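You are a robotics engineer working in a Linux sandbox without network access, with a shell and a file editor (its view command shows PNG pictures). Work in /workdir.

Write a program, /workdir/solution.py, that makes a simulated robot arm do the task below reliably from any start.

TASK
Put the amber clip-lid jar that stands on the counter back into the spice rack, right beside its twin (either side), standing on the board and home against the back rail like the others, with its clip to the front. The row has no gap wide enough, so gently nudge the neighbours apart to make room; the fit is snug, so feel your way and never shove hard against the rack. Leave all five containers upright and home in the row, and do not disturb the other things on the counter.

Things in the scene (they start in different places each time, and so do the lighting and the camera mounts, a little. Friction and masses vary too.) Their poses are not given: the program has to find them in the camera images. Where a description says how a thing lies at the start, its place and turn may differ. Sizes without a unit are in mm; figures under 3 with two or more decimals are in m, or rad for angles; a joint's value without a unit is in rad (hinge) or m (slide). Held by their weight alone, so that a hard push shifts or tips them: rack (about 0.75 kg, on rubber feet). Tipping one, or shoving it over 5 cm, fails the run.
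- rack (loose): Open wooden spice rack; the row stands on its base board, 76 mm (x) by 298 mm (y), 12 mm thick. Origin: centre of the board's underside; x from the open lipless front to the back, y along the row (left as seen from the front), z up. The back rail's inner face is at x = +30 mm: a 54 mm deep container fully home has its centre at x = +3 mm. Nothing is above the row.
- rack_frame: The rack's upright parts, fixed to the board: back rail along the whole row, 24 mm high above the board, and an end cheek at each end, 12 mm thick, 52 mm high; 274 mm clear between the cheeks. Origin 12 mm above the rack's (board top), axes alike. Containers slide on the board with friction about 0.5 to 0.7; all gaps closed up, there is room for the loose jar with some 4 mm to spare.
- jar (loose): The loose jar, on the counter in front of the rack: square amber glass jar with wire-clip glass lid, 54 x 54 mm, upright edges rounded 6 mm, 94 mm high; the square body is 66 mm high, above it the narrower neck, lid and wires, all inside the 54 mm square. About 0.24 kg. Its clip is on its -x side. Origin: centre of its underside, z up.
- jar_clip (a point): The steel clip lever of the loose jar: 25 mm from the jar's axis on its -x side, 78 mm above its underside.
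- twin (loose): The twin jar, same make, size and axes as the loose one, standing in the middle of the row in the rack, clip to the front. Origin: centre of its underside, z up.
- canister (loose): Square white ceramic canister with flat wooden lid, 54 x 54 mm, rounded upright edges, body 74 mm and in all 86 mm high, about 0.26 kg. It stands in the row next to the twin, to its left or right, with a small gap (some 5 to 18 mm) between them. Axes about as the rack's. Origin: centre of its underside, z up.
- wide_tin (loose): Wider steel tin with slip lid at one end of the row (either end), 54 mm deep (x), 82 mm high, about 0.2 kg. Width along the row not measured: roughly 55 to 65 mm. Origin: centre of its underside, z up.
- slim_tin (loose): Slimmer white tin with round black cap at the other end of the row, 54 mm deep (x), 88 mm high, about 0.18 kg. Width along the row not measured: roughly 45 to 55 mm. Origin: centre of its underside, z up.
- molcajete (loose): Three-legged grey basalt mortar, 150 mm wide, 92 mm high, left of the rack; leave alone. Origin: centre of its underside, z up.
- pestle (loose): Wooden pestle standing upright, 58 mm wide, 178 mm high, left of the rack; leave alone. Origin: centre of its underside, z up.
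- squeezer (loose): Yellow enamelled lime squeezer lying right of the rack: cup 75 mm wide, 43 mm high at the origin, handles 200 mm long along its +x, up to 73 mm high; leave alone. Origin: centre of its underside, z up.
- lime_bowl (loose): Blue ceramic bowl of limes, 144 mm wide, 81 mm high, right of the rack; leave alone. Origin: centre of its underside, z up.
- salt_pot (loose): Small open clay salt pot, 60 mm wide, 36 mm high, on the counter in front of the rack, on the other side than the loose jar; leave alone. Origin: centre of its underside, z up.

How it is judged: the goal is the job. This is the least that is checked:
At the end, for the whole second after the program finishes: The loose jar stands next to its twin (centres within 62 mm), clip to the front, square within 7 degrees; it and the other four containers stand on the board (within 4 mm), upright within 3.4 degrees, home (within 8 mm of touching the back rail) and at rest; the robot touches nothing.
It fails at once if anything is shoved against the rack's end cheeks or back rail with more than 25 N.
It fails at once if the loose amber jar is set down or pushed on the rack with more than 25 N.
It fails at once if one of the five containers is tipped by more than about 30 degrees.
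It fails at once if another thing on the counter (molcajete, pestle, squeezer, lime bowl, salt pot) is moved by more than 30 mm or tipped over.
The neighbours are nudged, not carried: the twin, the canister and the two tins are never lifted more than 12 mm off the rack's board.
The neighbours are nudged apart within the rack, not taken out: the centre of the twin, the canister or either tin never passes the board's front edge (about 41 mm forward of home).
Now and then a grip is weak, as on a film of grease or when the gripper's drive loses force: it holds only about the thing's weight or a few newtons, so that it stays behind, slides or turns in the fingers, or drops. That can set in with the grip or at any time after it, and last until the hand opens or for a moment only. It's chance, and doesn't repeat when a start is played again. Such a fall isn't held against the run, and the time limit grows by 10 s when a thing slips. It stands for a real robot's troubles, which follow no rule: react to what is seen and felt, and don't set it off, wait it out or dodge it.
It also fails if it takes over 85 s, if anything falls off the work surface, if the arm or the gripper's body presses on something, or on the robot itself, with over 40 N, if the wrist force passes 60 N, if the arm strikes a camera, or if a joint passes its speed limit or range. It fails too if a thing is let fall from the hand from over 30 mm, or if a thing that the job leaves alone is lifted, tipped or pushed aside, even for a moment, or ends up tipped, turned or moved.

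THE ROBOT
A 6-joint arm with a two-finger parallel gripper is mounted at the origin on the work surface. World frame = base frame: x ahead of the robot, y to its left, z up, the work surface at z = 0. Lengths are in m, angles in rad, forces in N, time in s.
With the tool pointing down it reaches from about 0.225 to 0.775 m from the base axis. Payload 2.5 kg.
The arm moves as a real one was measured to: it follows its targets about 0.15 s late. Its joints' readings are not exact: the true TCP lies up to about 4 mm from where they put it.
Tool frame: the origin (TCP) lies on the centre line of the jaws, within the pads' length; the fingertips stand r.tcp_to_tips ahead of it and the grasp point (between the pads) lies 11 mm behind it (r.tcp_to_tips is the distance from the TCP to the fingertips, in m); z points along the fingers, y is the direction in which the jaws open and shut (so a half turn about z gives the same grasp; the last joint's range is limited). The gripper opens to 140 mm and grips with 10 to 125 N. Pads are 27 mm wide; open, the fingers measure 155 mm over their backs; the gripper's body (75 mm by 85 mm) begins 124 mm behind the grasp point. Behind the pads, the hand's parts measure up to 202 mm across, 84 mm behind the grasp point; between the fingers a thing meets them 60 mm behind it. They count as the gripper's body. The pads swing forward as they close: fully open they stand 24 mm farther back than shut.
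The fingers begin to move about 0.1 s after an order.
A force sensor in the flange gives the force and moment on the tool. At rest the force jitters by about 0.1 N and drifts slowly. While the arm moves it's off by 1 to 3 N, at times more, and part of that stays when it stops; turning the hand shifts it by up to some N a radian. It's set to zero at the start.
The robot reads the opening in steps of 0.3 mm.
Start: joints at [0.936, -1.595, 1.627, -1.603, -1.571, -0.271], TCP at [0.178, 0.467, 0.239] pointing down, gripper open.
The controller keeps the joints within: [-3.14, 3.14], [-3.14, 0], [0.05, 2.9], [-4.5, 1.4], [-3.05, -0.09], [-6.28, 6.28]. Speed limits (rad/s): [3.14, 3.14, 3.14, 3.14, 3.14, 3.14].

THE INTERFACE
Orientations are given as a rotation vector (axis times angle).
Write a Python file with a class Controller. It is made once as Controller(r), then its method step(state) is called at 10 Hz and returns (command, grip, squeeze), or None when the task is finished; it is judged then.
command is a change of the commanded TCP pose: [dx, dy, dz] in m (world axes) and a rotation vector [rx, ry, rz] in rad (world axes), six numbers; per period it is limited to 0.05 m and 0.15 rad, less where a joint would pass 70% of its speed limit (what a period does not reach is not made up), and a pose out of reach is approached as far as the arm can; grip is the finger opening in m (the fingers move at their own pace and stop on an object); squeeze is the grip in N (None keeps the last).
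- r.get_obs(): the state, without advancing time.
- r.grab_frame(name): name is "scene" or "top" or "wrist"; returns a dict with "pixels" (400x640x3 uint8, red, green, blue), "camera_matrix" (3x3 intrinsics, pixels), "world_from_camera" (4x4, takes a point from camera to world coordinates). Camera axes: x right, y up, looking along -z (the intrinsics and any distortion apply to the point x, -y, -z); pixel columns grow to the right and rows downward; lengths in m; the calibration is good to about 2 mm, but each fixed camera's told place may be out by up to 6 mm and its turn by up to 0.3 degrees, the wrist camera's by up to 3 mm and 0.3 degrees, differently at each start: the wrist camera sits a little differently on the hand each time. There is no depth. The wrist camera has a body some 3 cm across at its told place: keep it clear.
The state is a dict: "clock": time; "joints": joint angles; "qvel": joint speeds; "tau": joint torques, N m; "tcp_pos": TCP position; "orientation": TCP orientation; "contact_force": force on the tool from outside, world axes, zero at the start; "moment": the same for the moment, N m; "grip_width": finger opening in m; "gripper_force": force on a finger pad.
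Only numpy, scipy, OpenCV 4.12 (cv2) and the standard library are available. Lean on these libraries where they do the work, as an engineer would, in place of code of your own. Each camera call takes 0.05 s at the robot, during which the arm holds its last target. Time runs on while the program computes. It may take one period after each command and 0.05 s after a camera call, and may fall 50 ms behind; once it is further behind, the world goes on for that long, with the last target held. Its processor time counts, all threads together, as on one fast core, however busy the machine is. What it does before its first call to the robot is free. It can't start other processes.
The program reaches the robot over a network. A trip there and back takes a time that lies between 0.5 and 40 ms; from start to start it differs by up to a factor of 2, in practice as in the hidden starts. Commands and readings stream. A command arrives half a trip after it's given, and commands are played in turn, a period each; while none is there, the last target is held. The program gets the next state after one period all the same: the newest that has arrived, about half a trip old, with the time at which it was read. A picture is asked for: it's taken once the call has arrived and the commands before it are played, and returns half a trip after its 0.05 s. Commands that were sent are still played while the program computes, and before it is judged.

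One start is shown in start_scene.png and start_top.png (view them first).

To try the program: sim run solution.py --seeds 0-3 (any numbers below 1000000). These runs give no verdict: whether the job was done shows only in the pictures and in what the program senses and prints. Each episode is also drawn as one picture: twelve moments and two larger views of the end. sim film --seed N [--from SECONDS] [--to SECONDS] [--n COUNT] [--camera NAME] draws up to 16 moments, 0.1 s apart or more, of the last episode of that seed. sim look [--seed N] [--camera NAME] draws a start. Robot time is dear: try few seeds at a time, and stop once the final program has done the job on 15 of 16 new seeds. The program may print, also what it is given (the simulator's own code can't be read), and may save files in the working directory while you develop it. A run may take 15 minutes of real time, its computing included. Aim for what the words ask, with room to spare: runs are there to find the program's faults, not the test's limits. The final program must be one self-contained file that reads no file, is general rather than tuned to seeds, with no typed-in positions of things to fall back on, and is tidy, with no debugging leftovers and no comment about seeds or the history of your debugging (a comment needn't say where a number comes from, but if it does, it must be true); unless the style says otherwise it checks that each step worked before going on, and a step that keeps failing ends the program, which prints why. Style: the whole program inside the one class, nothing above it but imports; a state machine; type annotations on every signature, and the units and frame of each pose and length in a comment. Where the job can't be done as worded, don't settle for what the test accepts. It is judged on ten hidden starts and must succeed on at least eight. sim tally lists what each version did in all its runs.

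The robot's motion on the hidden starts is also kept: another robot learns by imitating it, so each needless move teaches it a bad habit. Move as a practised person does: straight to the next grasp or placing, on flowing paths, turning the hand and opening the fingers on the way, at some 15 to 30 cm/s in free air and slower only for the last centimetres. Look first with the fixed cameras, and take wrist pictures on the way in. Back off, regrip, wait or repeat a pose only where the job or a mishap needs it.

View /workdir/start_scene.png

View /workdir/start_top.png

```bash
cd /workdir; ls -la; sim --help; sim run --help; sim look --help; sim film --help; nproc; python3 -c "import sys,scipy,cv2,numpy;print(sys.version,scipy.__version__,numpy.__version__)"
```

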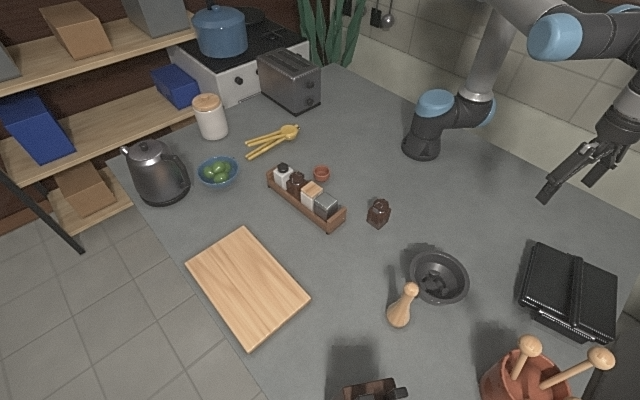

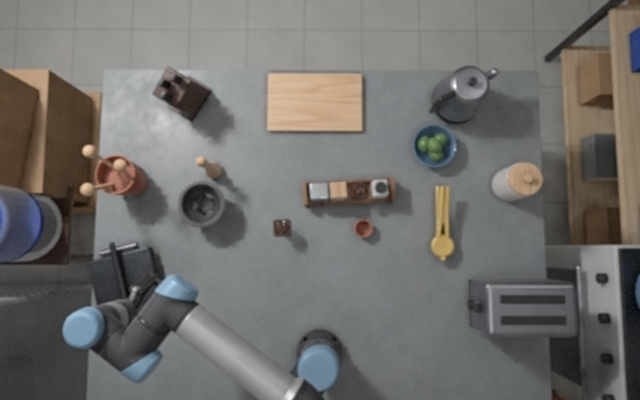

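```text
total 692
drwxr-xr-x  3 agent agent   4096 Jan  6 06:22 .
drwxr-xr-x 23 root  root    4096 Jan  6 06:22 ..
drwxr-xr-x  2 agent agent   4096 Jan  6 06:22 pics
-rw-r--r--  1 agent agent 377668 Jan  1  1970 start_scene.png
-rw-r--r--  1 agent agent 313027 Jan  1  1970 start_top.png
usage: sim [-h] {run,look,film,tally} ...

positional arguments:
  {run,look,film,tally}

options:
  -h, --help            show this help message and exit
usage: sim run [-h] [--seeds SEEDS] [--film] program

positional arguments:
  program

options:
  -h, --help     show this help message and exit
  --seeds SEEDS
  --film
usage: sim look [-h] [--seed SEED] [--camera CAMERA]

options:
  -h, --help       show this help message and exit
  --seed SEED
  --camera CAMERA
usage: sim film [-h] [--seed SEED] [--from START] [--to STOP] [--n N]
                [--camera CAMERA]

options:
  -h, --help       show this help message and exit
  --seed SEED
  --from START
  --to STOP
  --n N
  --camera CAMERA
4
3.13.15 (main, Aug  5 2026, 12:25:43) [GCC 15.3.0] 1.16.1 2.3.5
```

```bash
cd /workdir; mkdir -p data; cat > probe0.py <<'E'
import numpy as np, pickle, time, os, glob
class Controller:
    def __init__(s,r):
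        s.r=r
        d={n:r.grab_frame(n) for n in ("scene","top","wrist")}
        d['obs']=r.get_obs()
        print(r.tcp_to_tips, [a for a in dir(r) if not a.startswith('_')])
        np.set_printoptions(precision=4,suppress=True)
        print(d['obs'])
        for n in ("scene","top","wrist"):
            print(n,{k:v for k,v in d[n].items() if k!='pixels'})
        pickle.dump(d,open('data/p0_%d.pkl'%time.time_ns(),'wb'))
    def step(s,st): return None
E
sim run probe0.py --seeds 0; ls data pics; for s in 1 2 3 4 5 6; do sim look --seed $s --camera top; done
```

```text
seed 0: ran (1.46 s)
  peaks (forces smoothed over 0.04 s; joint_speed as a share of its limit): {'wrist_N': 0.02, 'joint_speed': 0.0}
  printed:
    0.008 ['Unreachable', 'get_obs', 'grab_frame', 'tcp_to_tips']
    {'clock': 0.1583, 'joints': array([ 0.9357, -1.5945,  1.6272, -1.6035, -1.5708, -0.2713]), 'qvel': array([ 0.0006, -0.    ,  0.0001,  0.001 ,  0.    , -0.0014]), 'tau': array([  0.0019, -22.5332, -23.7285,  -2.6433,   0.0228,   0.0116]), 'tcp_pos': array([0.1779, 0.4673, 0.2392]), 'orientation': array([-2.5867, -1.7829, -0.0001]), 'contact_force': array([-0.2159,  0.1741, -0.2588]), 'moment': array([0.0013, 0.0046, 0.0004]), 'gripper_force': 0.0, 'grip_width': 0.140104}
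    scene {'camera_matrix': array([[315.7804,   0.    , 320.422 ],
           [  0.    , 315.7804, 198.4565],
           [  0.    ,   0.    ,   1.    ]]), 'world_from_camera': array([[-0.7111, -0.5356,  0.4556,  0.9402],
           [ 0.7031, -0.5488,  0.4522,  0.4379],
           [ 0.0079,  0.6418,  0.7668,  0.8399],
           [ 0.    ,  0.    ,  0.    ,  1.    ]])}
    top {'camera_matrix': array([[475.4223,   0.    , 325.8738],
           [  0.    , 475.4223, 200.407 ],
           [  0.    ,   0.    ,   1.    ]]), 'world_from_camera': array([[-0.0073,  0.994 , -0.1093,  0.33  ],
           [-1.    , -0.0072,  0.0018, -0.0307],
           [ 0.001 ,  0.1093,  0.994 ,  1.5814],
           [ 0.    ,  0.    ,  0.    ,  1.    ]])}
    wrist {'camera_matrix': array([[406.9671,   0.    , 322.7327],
           [  0.    , 406.9671, 194.2705],
           [  0.    ,   0.    ,   1.    ]]), 'world_from_camera': array([[ 0.934 ,  0.3457,  0.0898,  0.1852],
           [-0.3572,  0.904 ,  0.235 ,  0.5558],
           [ 0.0001, -0.2516,  0.9678,  0.4547],
           [ 0.    ,  0.    ,  0.    ,  1.    ]])}
1 run
data:
p0_1799216599943613525.pkl

pics:
picture: /workdir/pics/look_1.png
picture: /workdir/pics/look_2.png
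picture: /workdir/pics/look_3.png
picture: /workdir/pics/look_4.png
picture: /workdir/pics/look_5.png
picture: /workdir/pics/look_6.png
```

```bash
cd /workdir; python3 -c "
import cv2,numpy as np,pickle,glob
ims=[cv2.imread(f'pics/look_{i}.png') for i in range(1,7)]
print(ims[0].shape)
cv2.imwrite('m.png',np.vstack([np.hstack(ims[i:i+2]) for i in (0,2,4)]))
d=pickle.load(open(glob.glob('data/p0*')[0],'rb'))
cv2.imwrite('w.png',d['wrist']['pixels'][...,::-1])
"
```

View /workdir/m.png

View /workdir/w.png

```text
(400, 640, 3)
```

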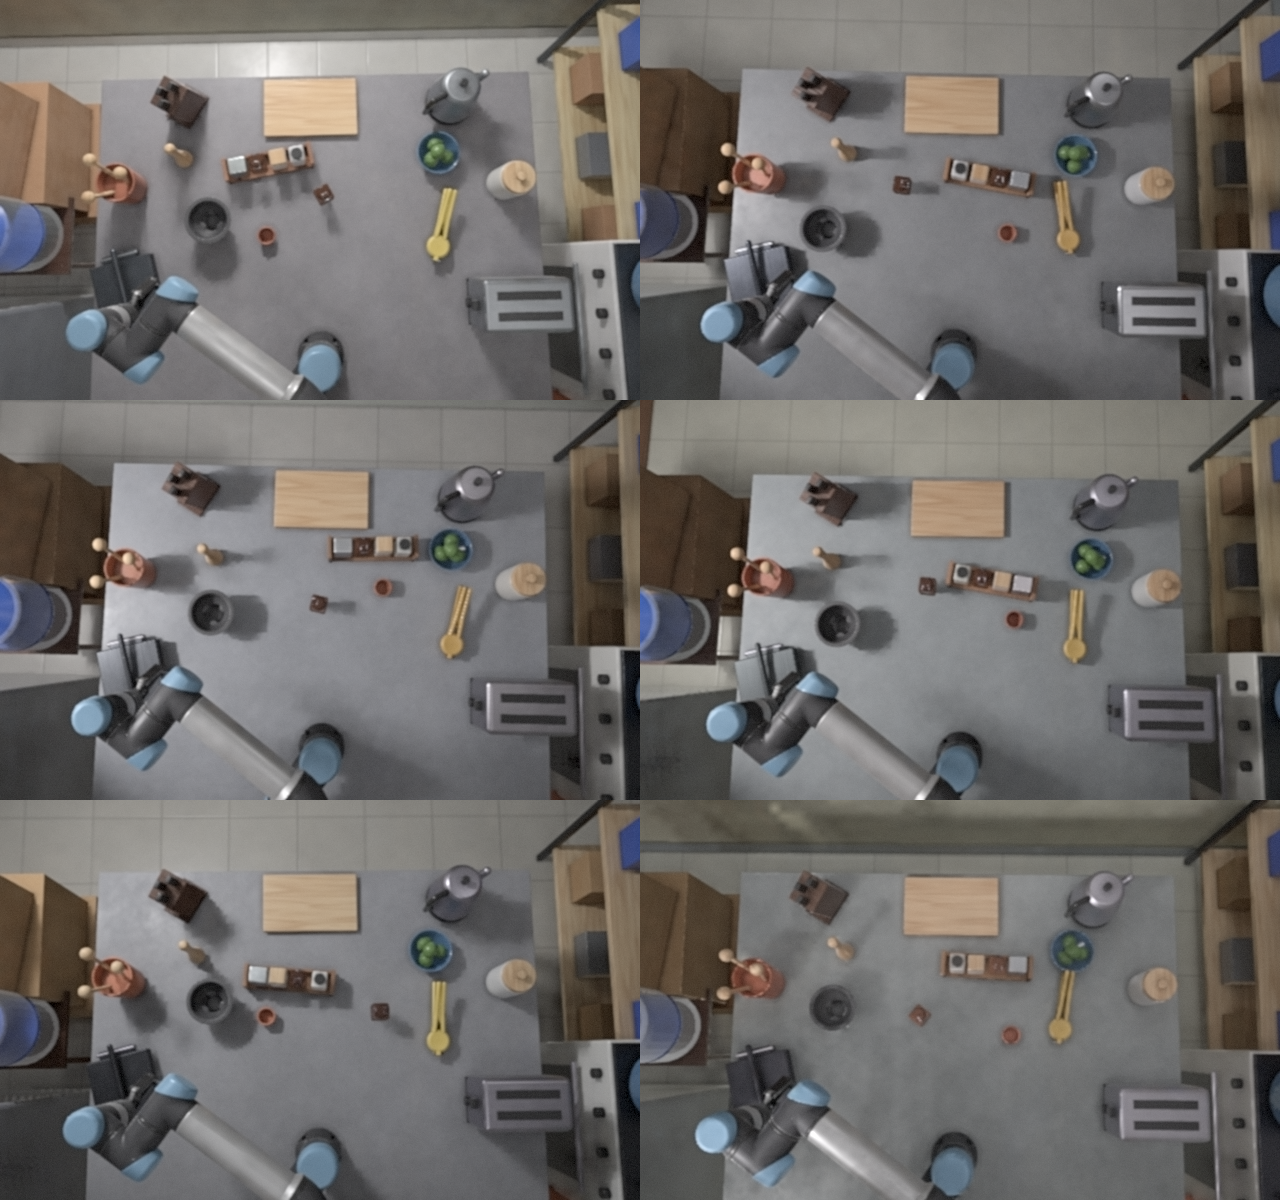

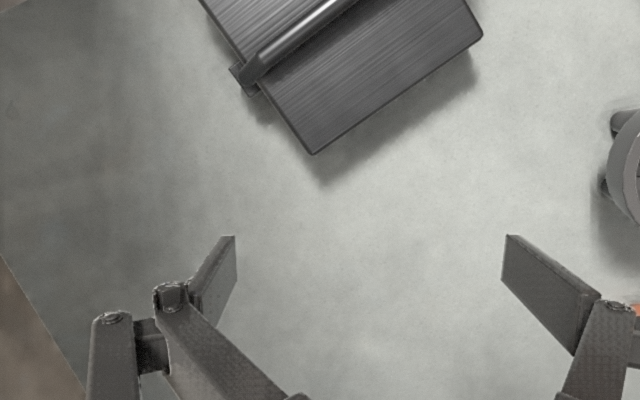

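```bash
cd /workdir; for s in 7 8 9 10 11 12; do sim look --seed $s --camera top >/dev/null; done; python3 -c "
import cv2,numpy as np,pickle,glob
ims=[cv2.resize(cv2.imread(f'pics/look_{i}.png')[120:270,220:440],None,fx=2.5,fy=2.5,interpolation=cv2.INTER_CUBIC) for i in range(1,13)]
cv2.imwrite('m.png',np.vstack([np.hstack(ims[i:i+3]) for i in (0,3,6,9)]))
d=pickle.load(open(glob.glob('data/p0*')[0],'rb'))
cv2.imwrite('w.png',cv2.resize(d['scene']['pixels'][140:260,240:420,::-1],None,fx=6,fy=6,interpolation=cv2.INTER_CUBIC))
"
```

View /workdir/m.png

View /workdir/w.png

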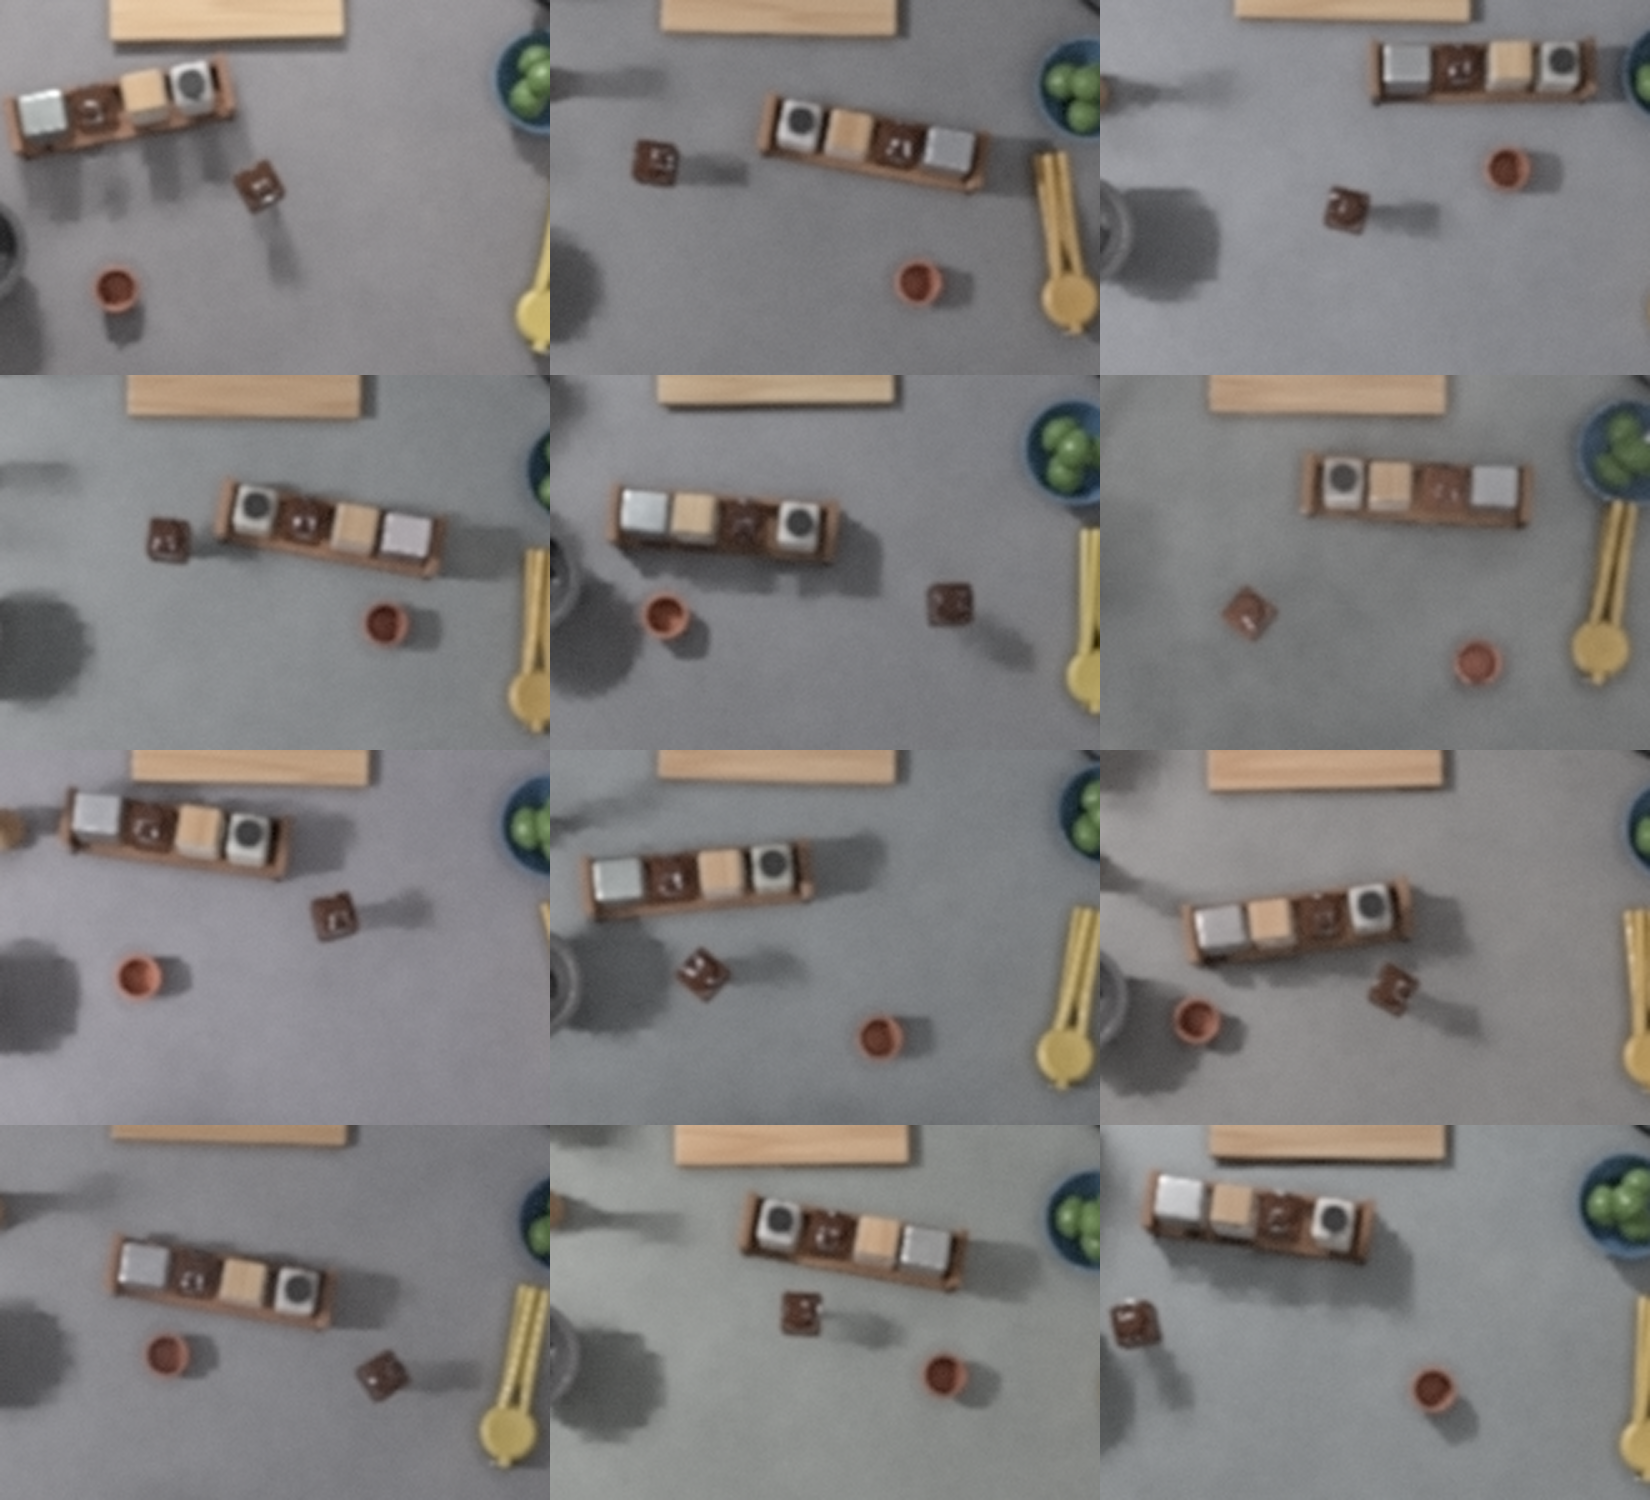

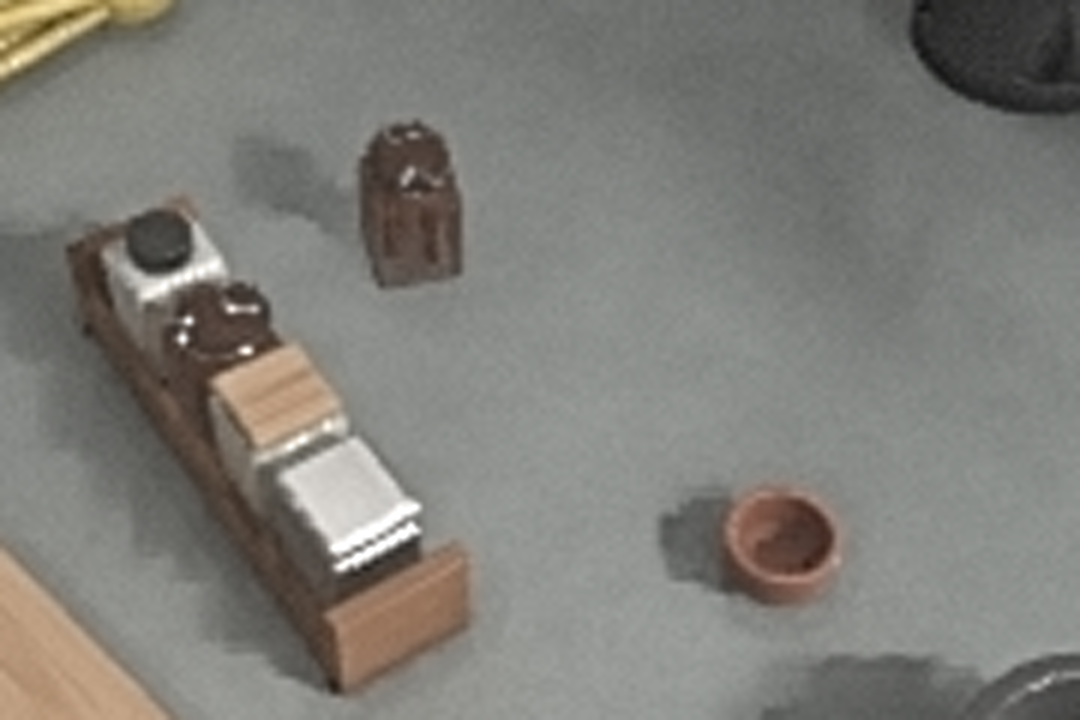

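```bash
cd /workdir; cat > t1.py <<'E'
import cv2,numpy as np,pickle,glob
d=pickle.load(open(sorted(glob.glob('data/p0*'))[0],'rb'))
f=d['top']
def proj(f,P):
    T=np.linalg.inv(f['world_from_camera']);c=(P@T[:3,:3].T+T[:3,3])*[1,-1,-1];u=c@f['camera_matrix'].T;return u[...,:2]/u[...,2:]
X,Y=np.meshgrid(np.arange(.85,.2,-.003),np.arange(.5,-.5,-.003),indexing='ij')
uv=proj(f,np.stack([X,Y,X*0+.05],-1)).astype(np.float32)
o=[]
for i in range(1,13):
    im=cv2.remap(cv2.imread(f'pics/look_{i}.png'),uv,None,1)
    g=im.astype(np.float32)+8
    g/=np.median(g.reshape(-1,3),0)
    w=np.log(g[...,2]/g[...,1])
    o.append(cv2.applyColorMap(np.clip(w*400+30,0,255).astype(np.uint8),cv2.COLORMAP_TURBO))
cv2.imwrite('m.png',cv2.resize(np.vstack([np.hstack(o[i:i+3]) for i in (0,3,6,9)]),None,fx=1.5,fy=1.5))
E
python3 t1.py
```

View /workdir/m.png

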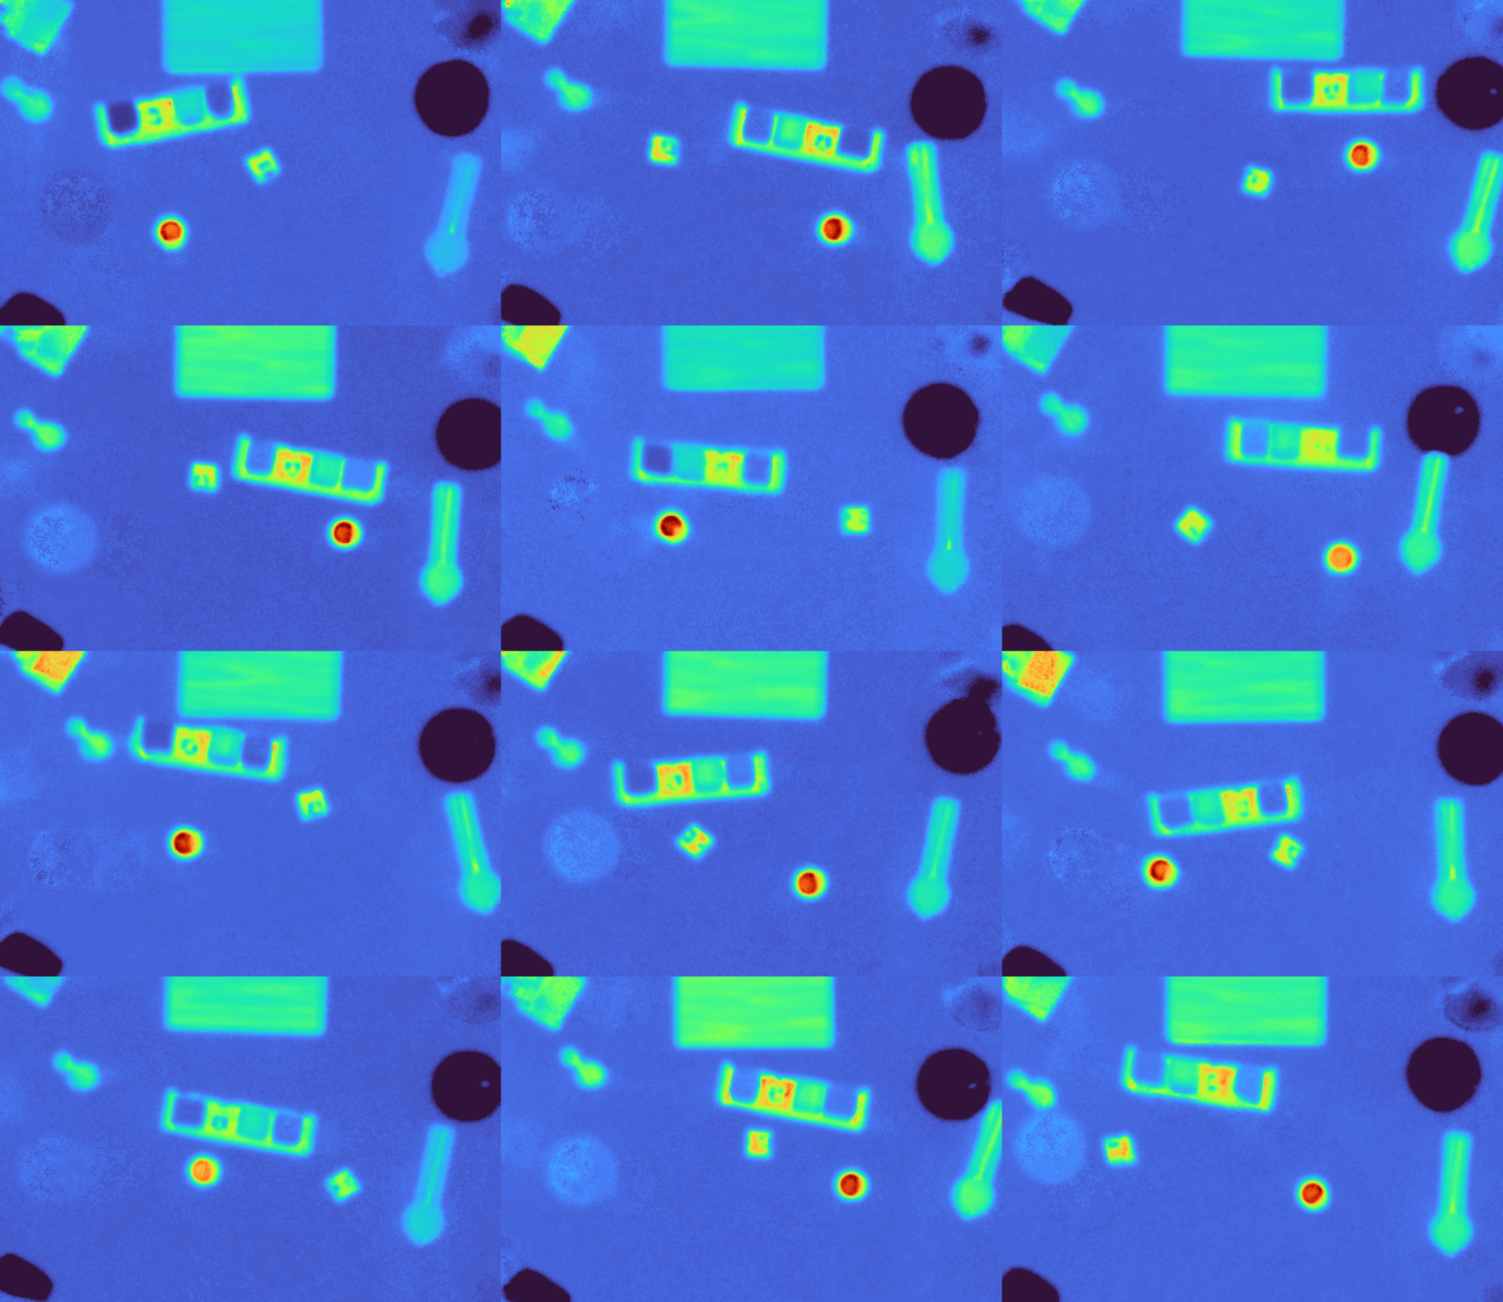

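```bash
cd /workdir; cat > probe1.py <<'E'
import numpy as np, pickle, time, cv2
from scipy.spatial.transform import Rotation as R
def proj(f,P):
    T=np.linalg.inv(f['world_from_camera']);c=(P@T[:3,:3].T+T[:3,3])*[1,-1,-1];u=c@f['camera_matrix'].T;return u[...,:2]/u[...,2:]
def coarse(f):
    X,Y=np.meshgrid(np.arange(.2,.85,.003),np.arange(-.5,.5,.003),indexing='ij')
    uv=proj(f,np.stack([X,Y,X*0+.05],-1)).astype(np.float32)
    g=cv2.remap(f['pixels'],uv,None,1).astype(np.float32)+8
    g/=np.median(g.reshape(-1,3),0)
    w=np.log(g[...,0]/g[...,1])
    n,l=cv2.connectedComponents((w>.2).astype(np.uint8))
    js=[]
    for i in range(1,n):
        m=l==i;(c,s,a)=cv2.minAreaRect(np.c_[X[m],Y[m]].astype(np.float32))
        if .27<max(s)<.33 and .06<min(s)<.1: rack=(c,np.radians((a+45)%90-45))
        if .04<min(s) and max(s)<.075: js.append((w[m].mean(),c))
    return rack,min(js)[1]
def ori(yaw): return R.from_euler('z',yaw-np.pi/2)*R.from_euler('x',np.pi)
class Controller:
    def __init__(s,r):
        s.r=r; s.d={'frames':[],'log':[]}
        s.d['top']=r.grab_frame('top'); s.d['scene']=r.grab_frame('scene'); s.st=r.get_obs(); s.snap('start')
        s.p=s.st['tcp_pos'].copy(); s.R=R.from_rotvec(s.st['orientation']); s.g=.14
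        s.gen=s.run()
    def snap(s,n):
        f=s.r.grab_frame('wrist'); f['obs']=s.r.get_obs(); f['name']=n; s.d['frames'].append(f)
    def move(s,p,yaw,T,snaps=()):
        p0,R0=s.p.copy(),s.R; dr=(ori(yaw)*R0.inv()).as_rotvec(); n=int(T*10)
        for i in range(1,n+1):
            t=i/n;t=t*t*(3-2*t)
            yield p0+(np.array(p)-p0)*t, R.from_rotvec(dr*t)*R0
            if i in snaps: s.snap('mov')
    def wait(s,n):
        for i in range(n): yield s.p,s.R
    def run(s):
        (c,a),j=coarse(s.d['top']); print(c,a,j); s.d['coarse']=c,a,j
        print(s.R.as_matrix(), ori(0).as_matrix())
        s.g=.085
        yield from s.move([c[0],c[1],.22],a,2.5,(15,19,22)); yield from s.wait(4); s.snap('rack.22')
        yield from s.move([c[0],c[1],.14],a,.8); yield from s.wait(4); s.snap('rack.14')
        yield from s.move([j[0],j[1],.19],a,1.5,(8,)); yield from s.wait(4); s.snap('jar.19')
        yield from s.move([j[0],j[1],.13],a,.6); s.g=.054; yield from s.wait(6); s.snap('jar.13')
        pickle.dump(s.d,open('data/p1_%d.pkl'%time.time_ns(),'wb'))
    def step(s,st):
        s.st=st; s.d['log'].append((st,s.p.copy()))
        try: p,Rr=next(s.gen)
        except StopIteration: return None
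        c=np.r_[p-s.p,(Rr*s.R.inv()).as_rotvec()]; s.p,s.R=p,Rr
        return c,s.g,None
E
python3 -c "
from probe1 import *
print(R.from_rotvec([-2.5867, -1.7829, -0.0001]).as_matrix(), ori(0).as_matrix())"
```

```text
[[ 3.55863595e-01  9.34537906e-01  6.55051615e-05]
 [ 9.34537907e-01 -3.55863597e-01  1.71393788e-05]
 [ 3.93283016e-05  5.51177756e-05 -9.99999998e-01]] [[ 2.22044605e-16 -1.00000000e+00 -1.22464680e-16]
 [-1.00000000e+00 -2.22044605e-16 -2.46519033e-32]
 [ 0.00000000e+00  1.22464680e-16 -1.00000000e+00]]
```

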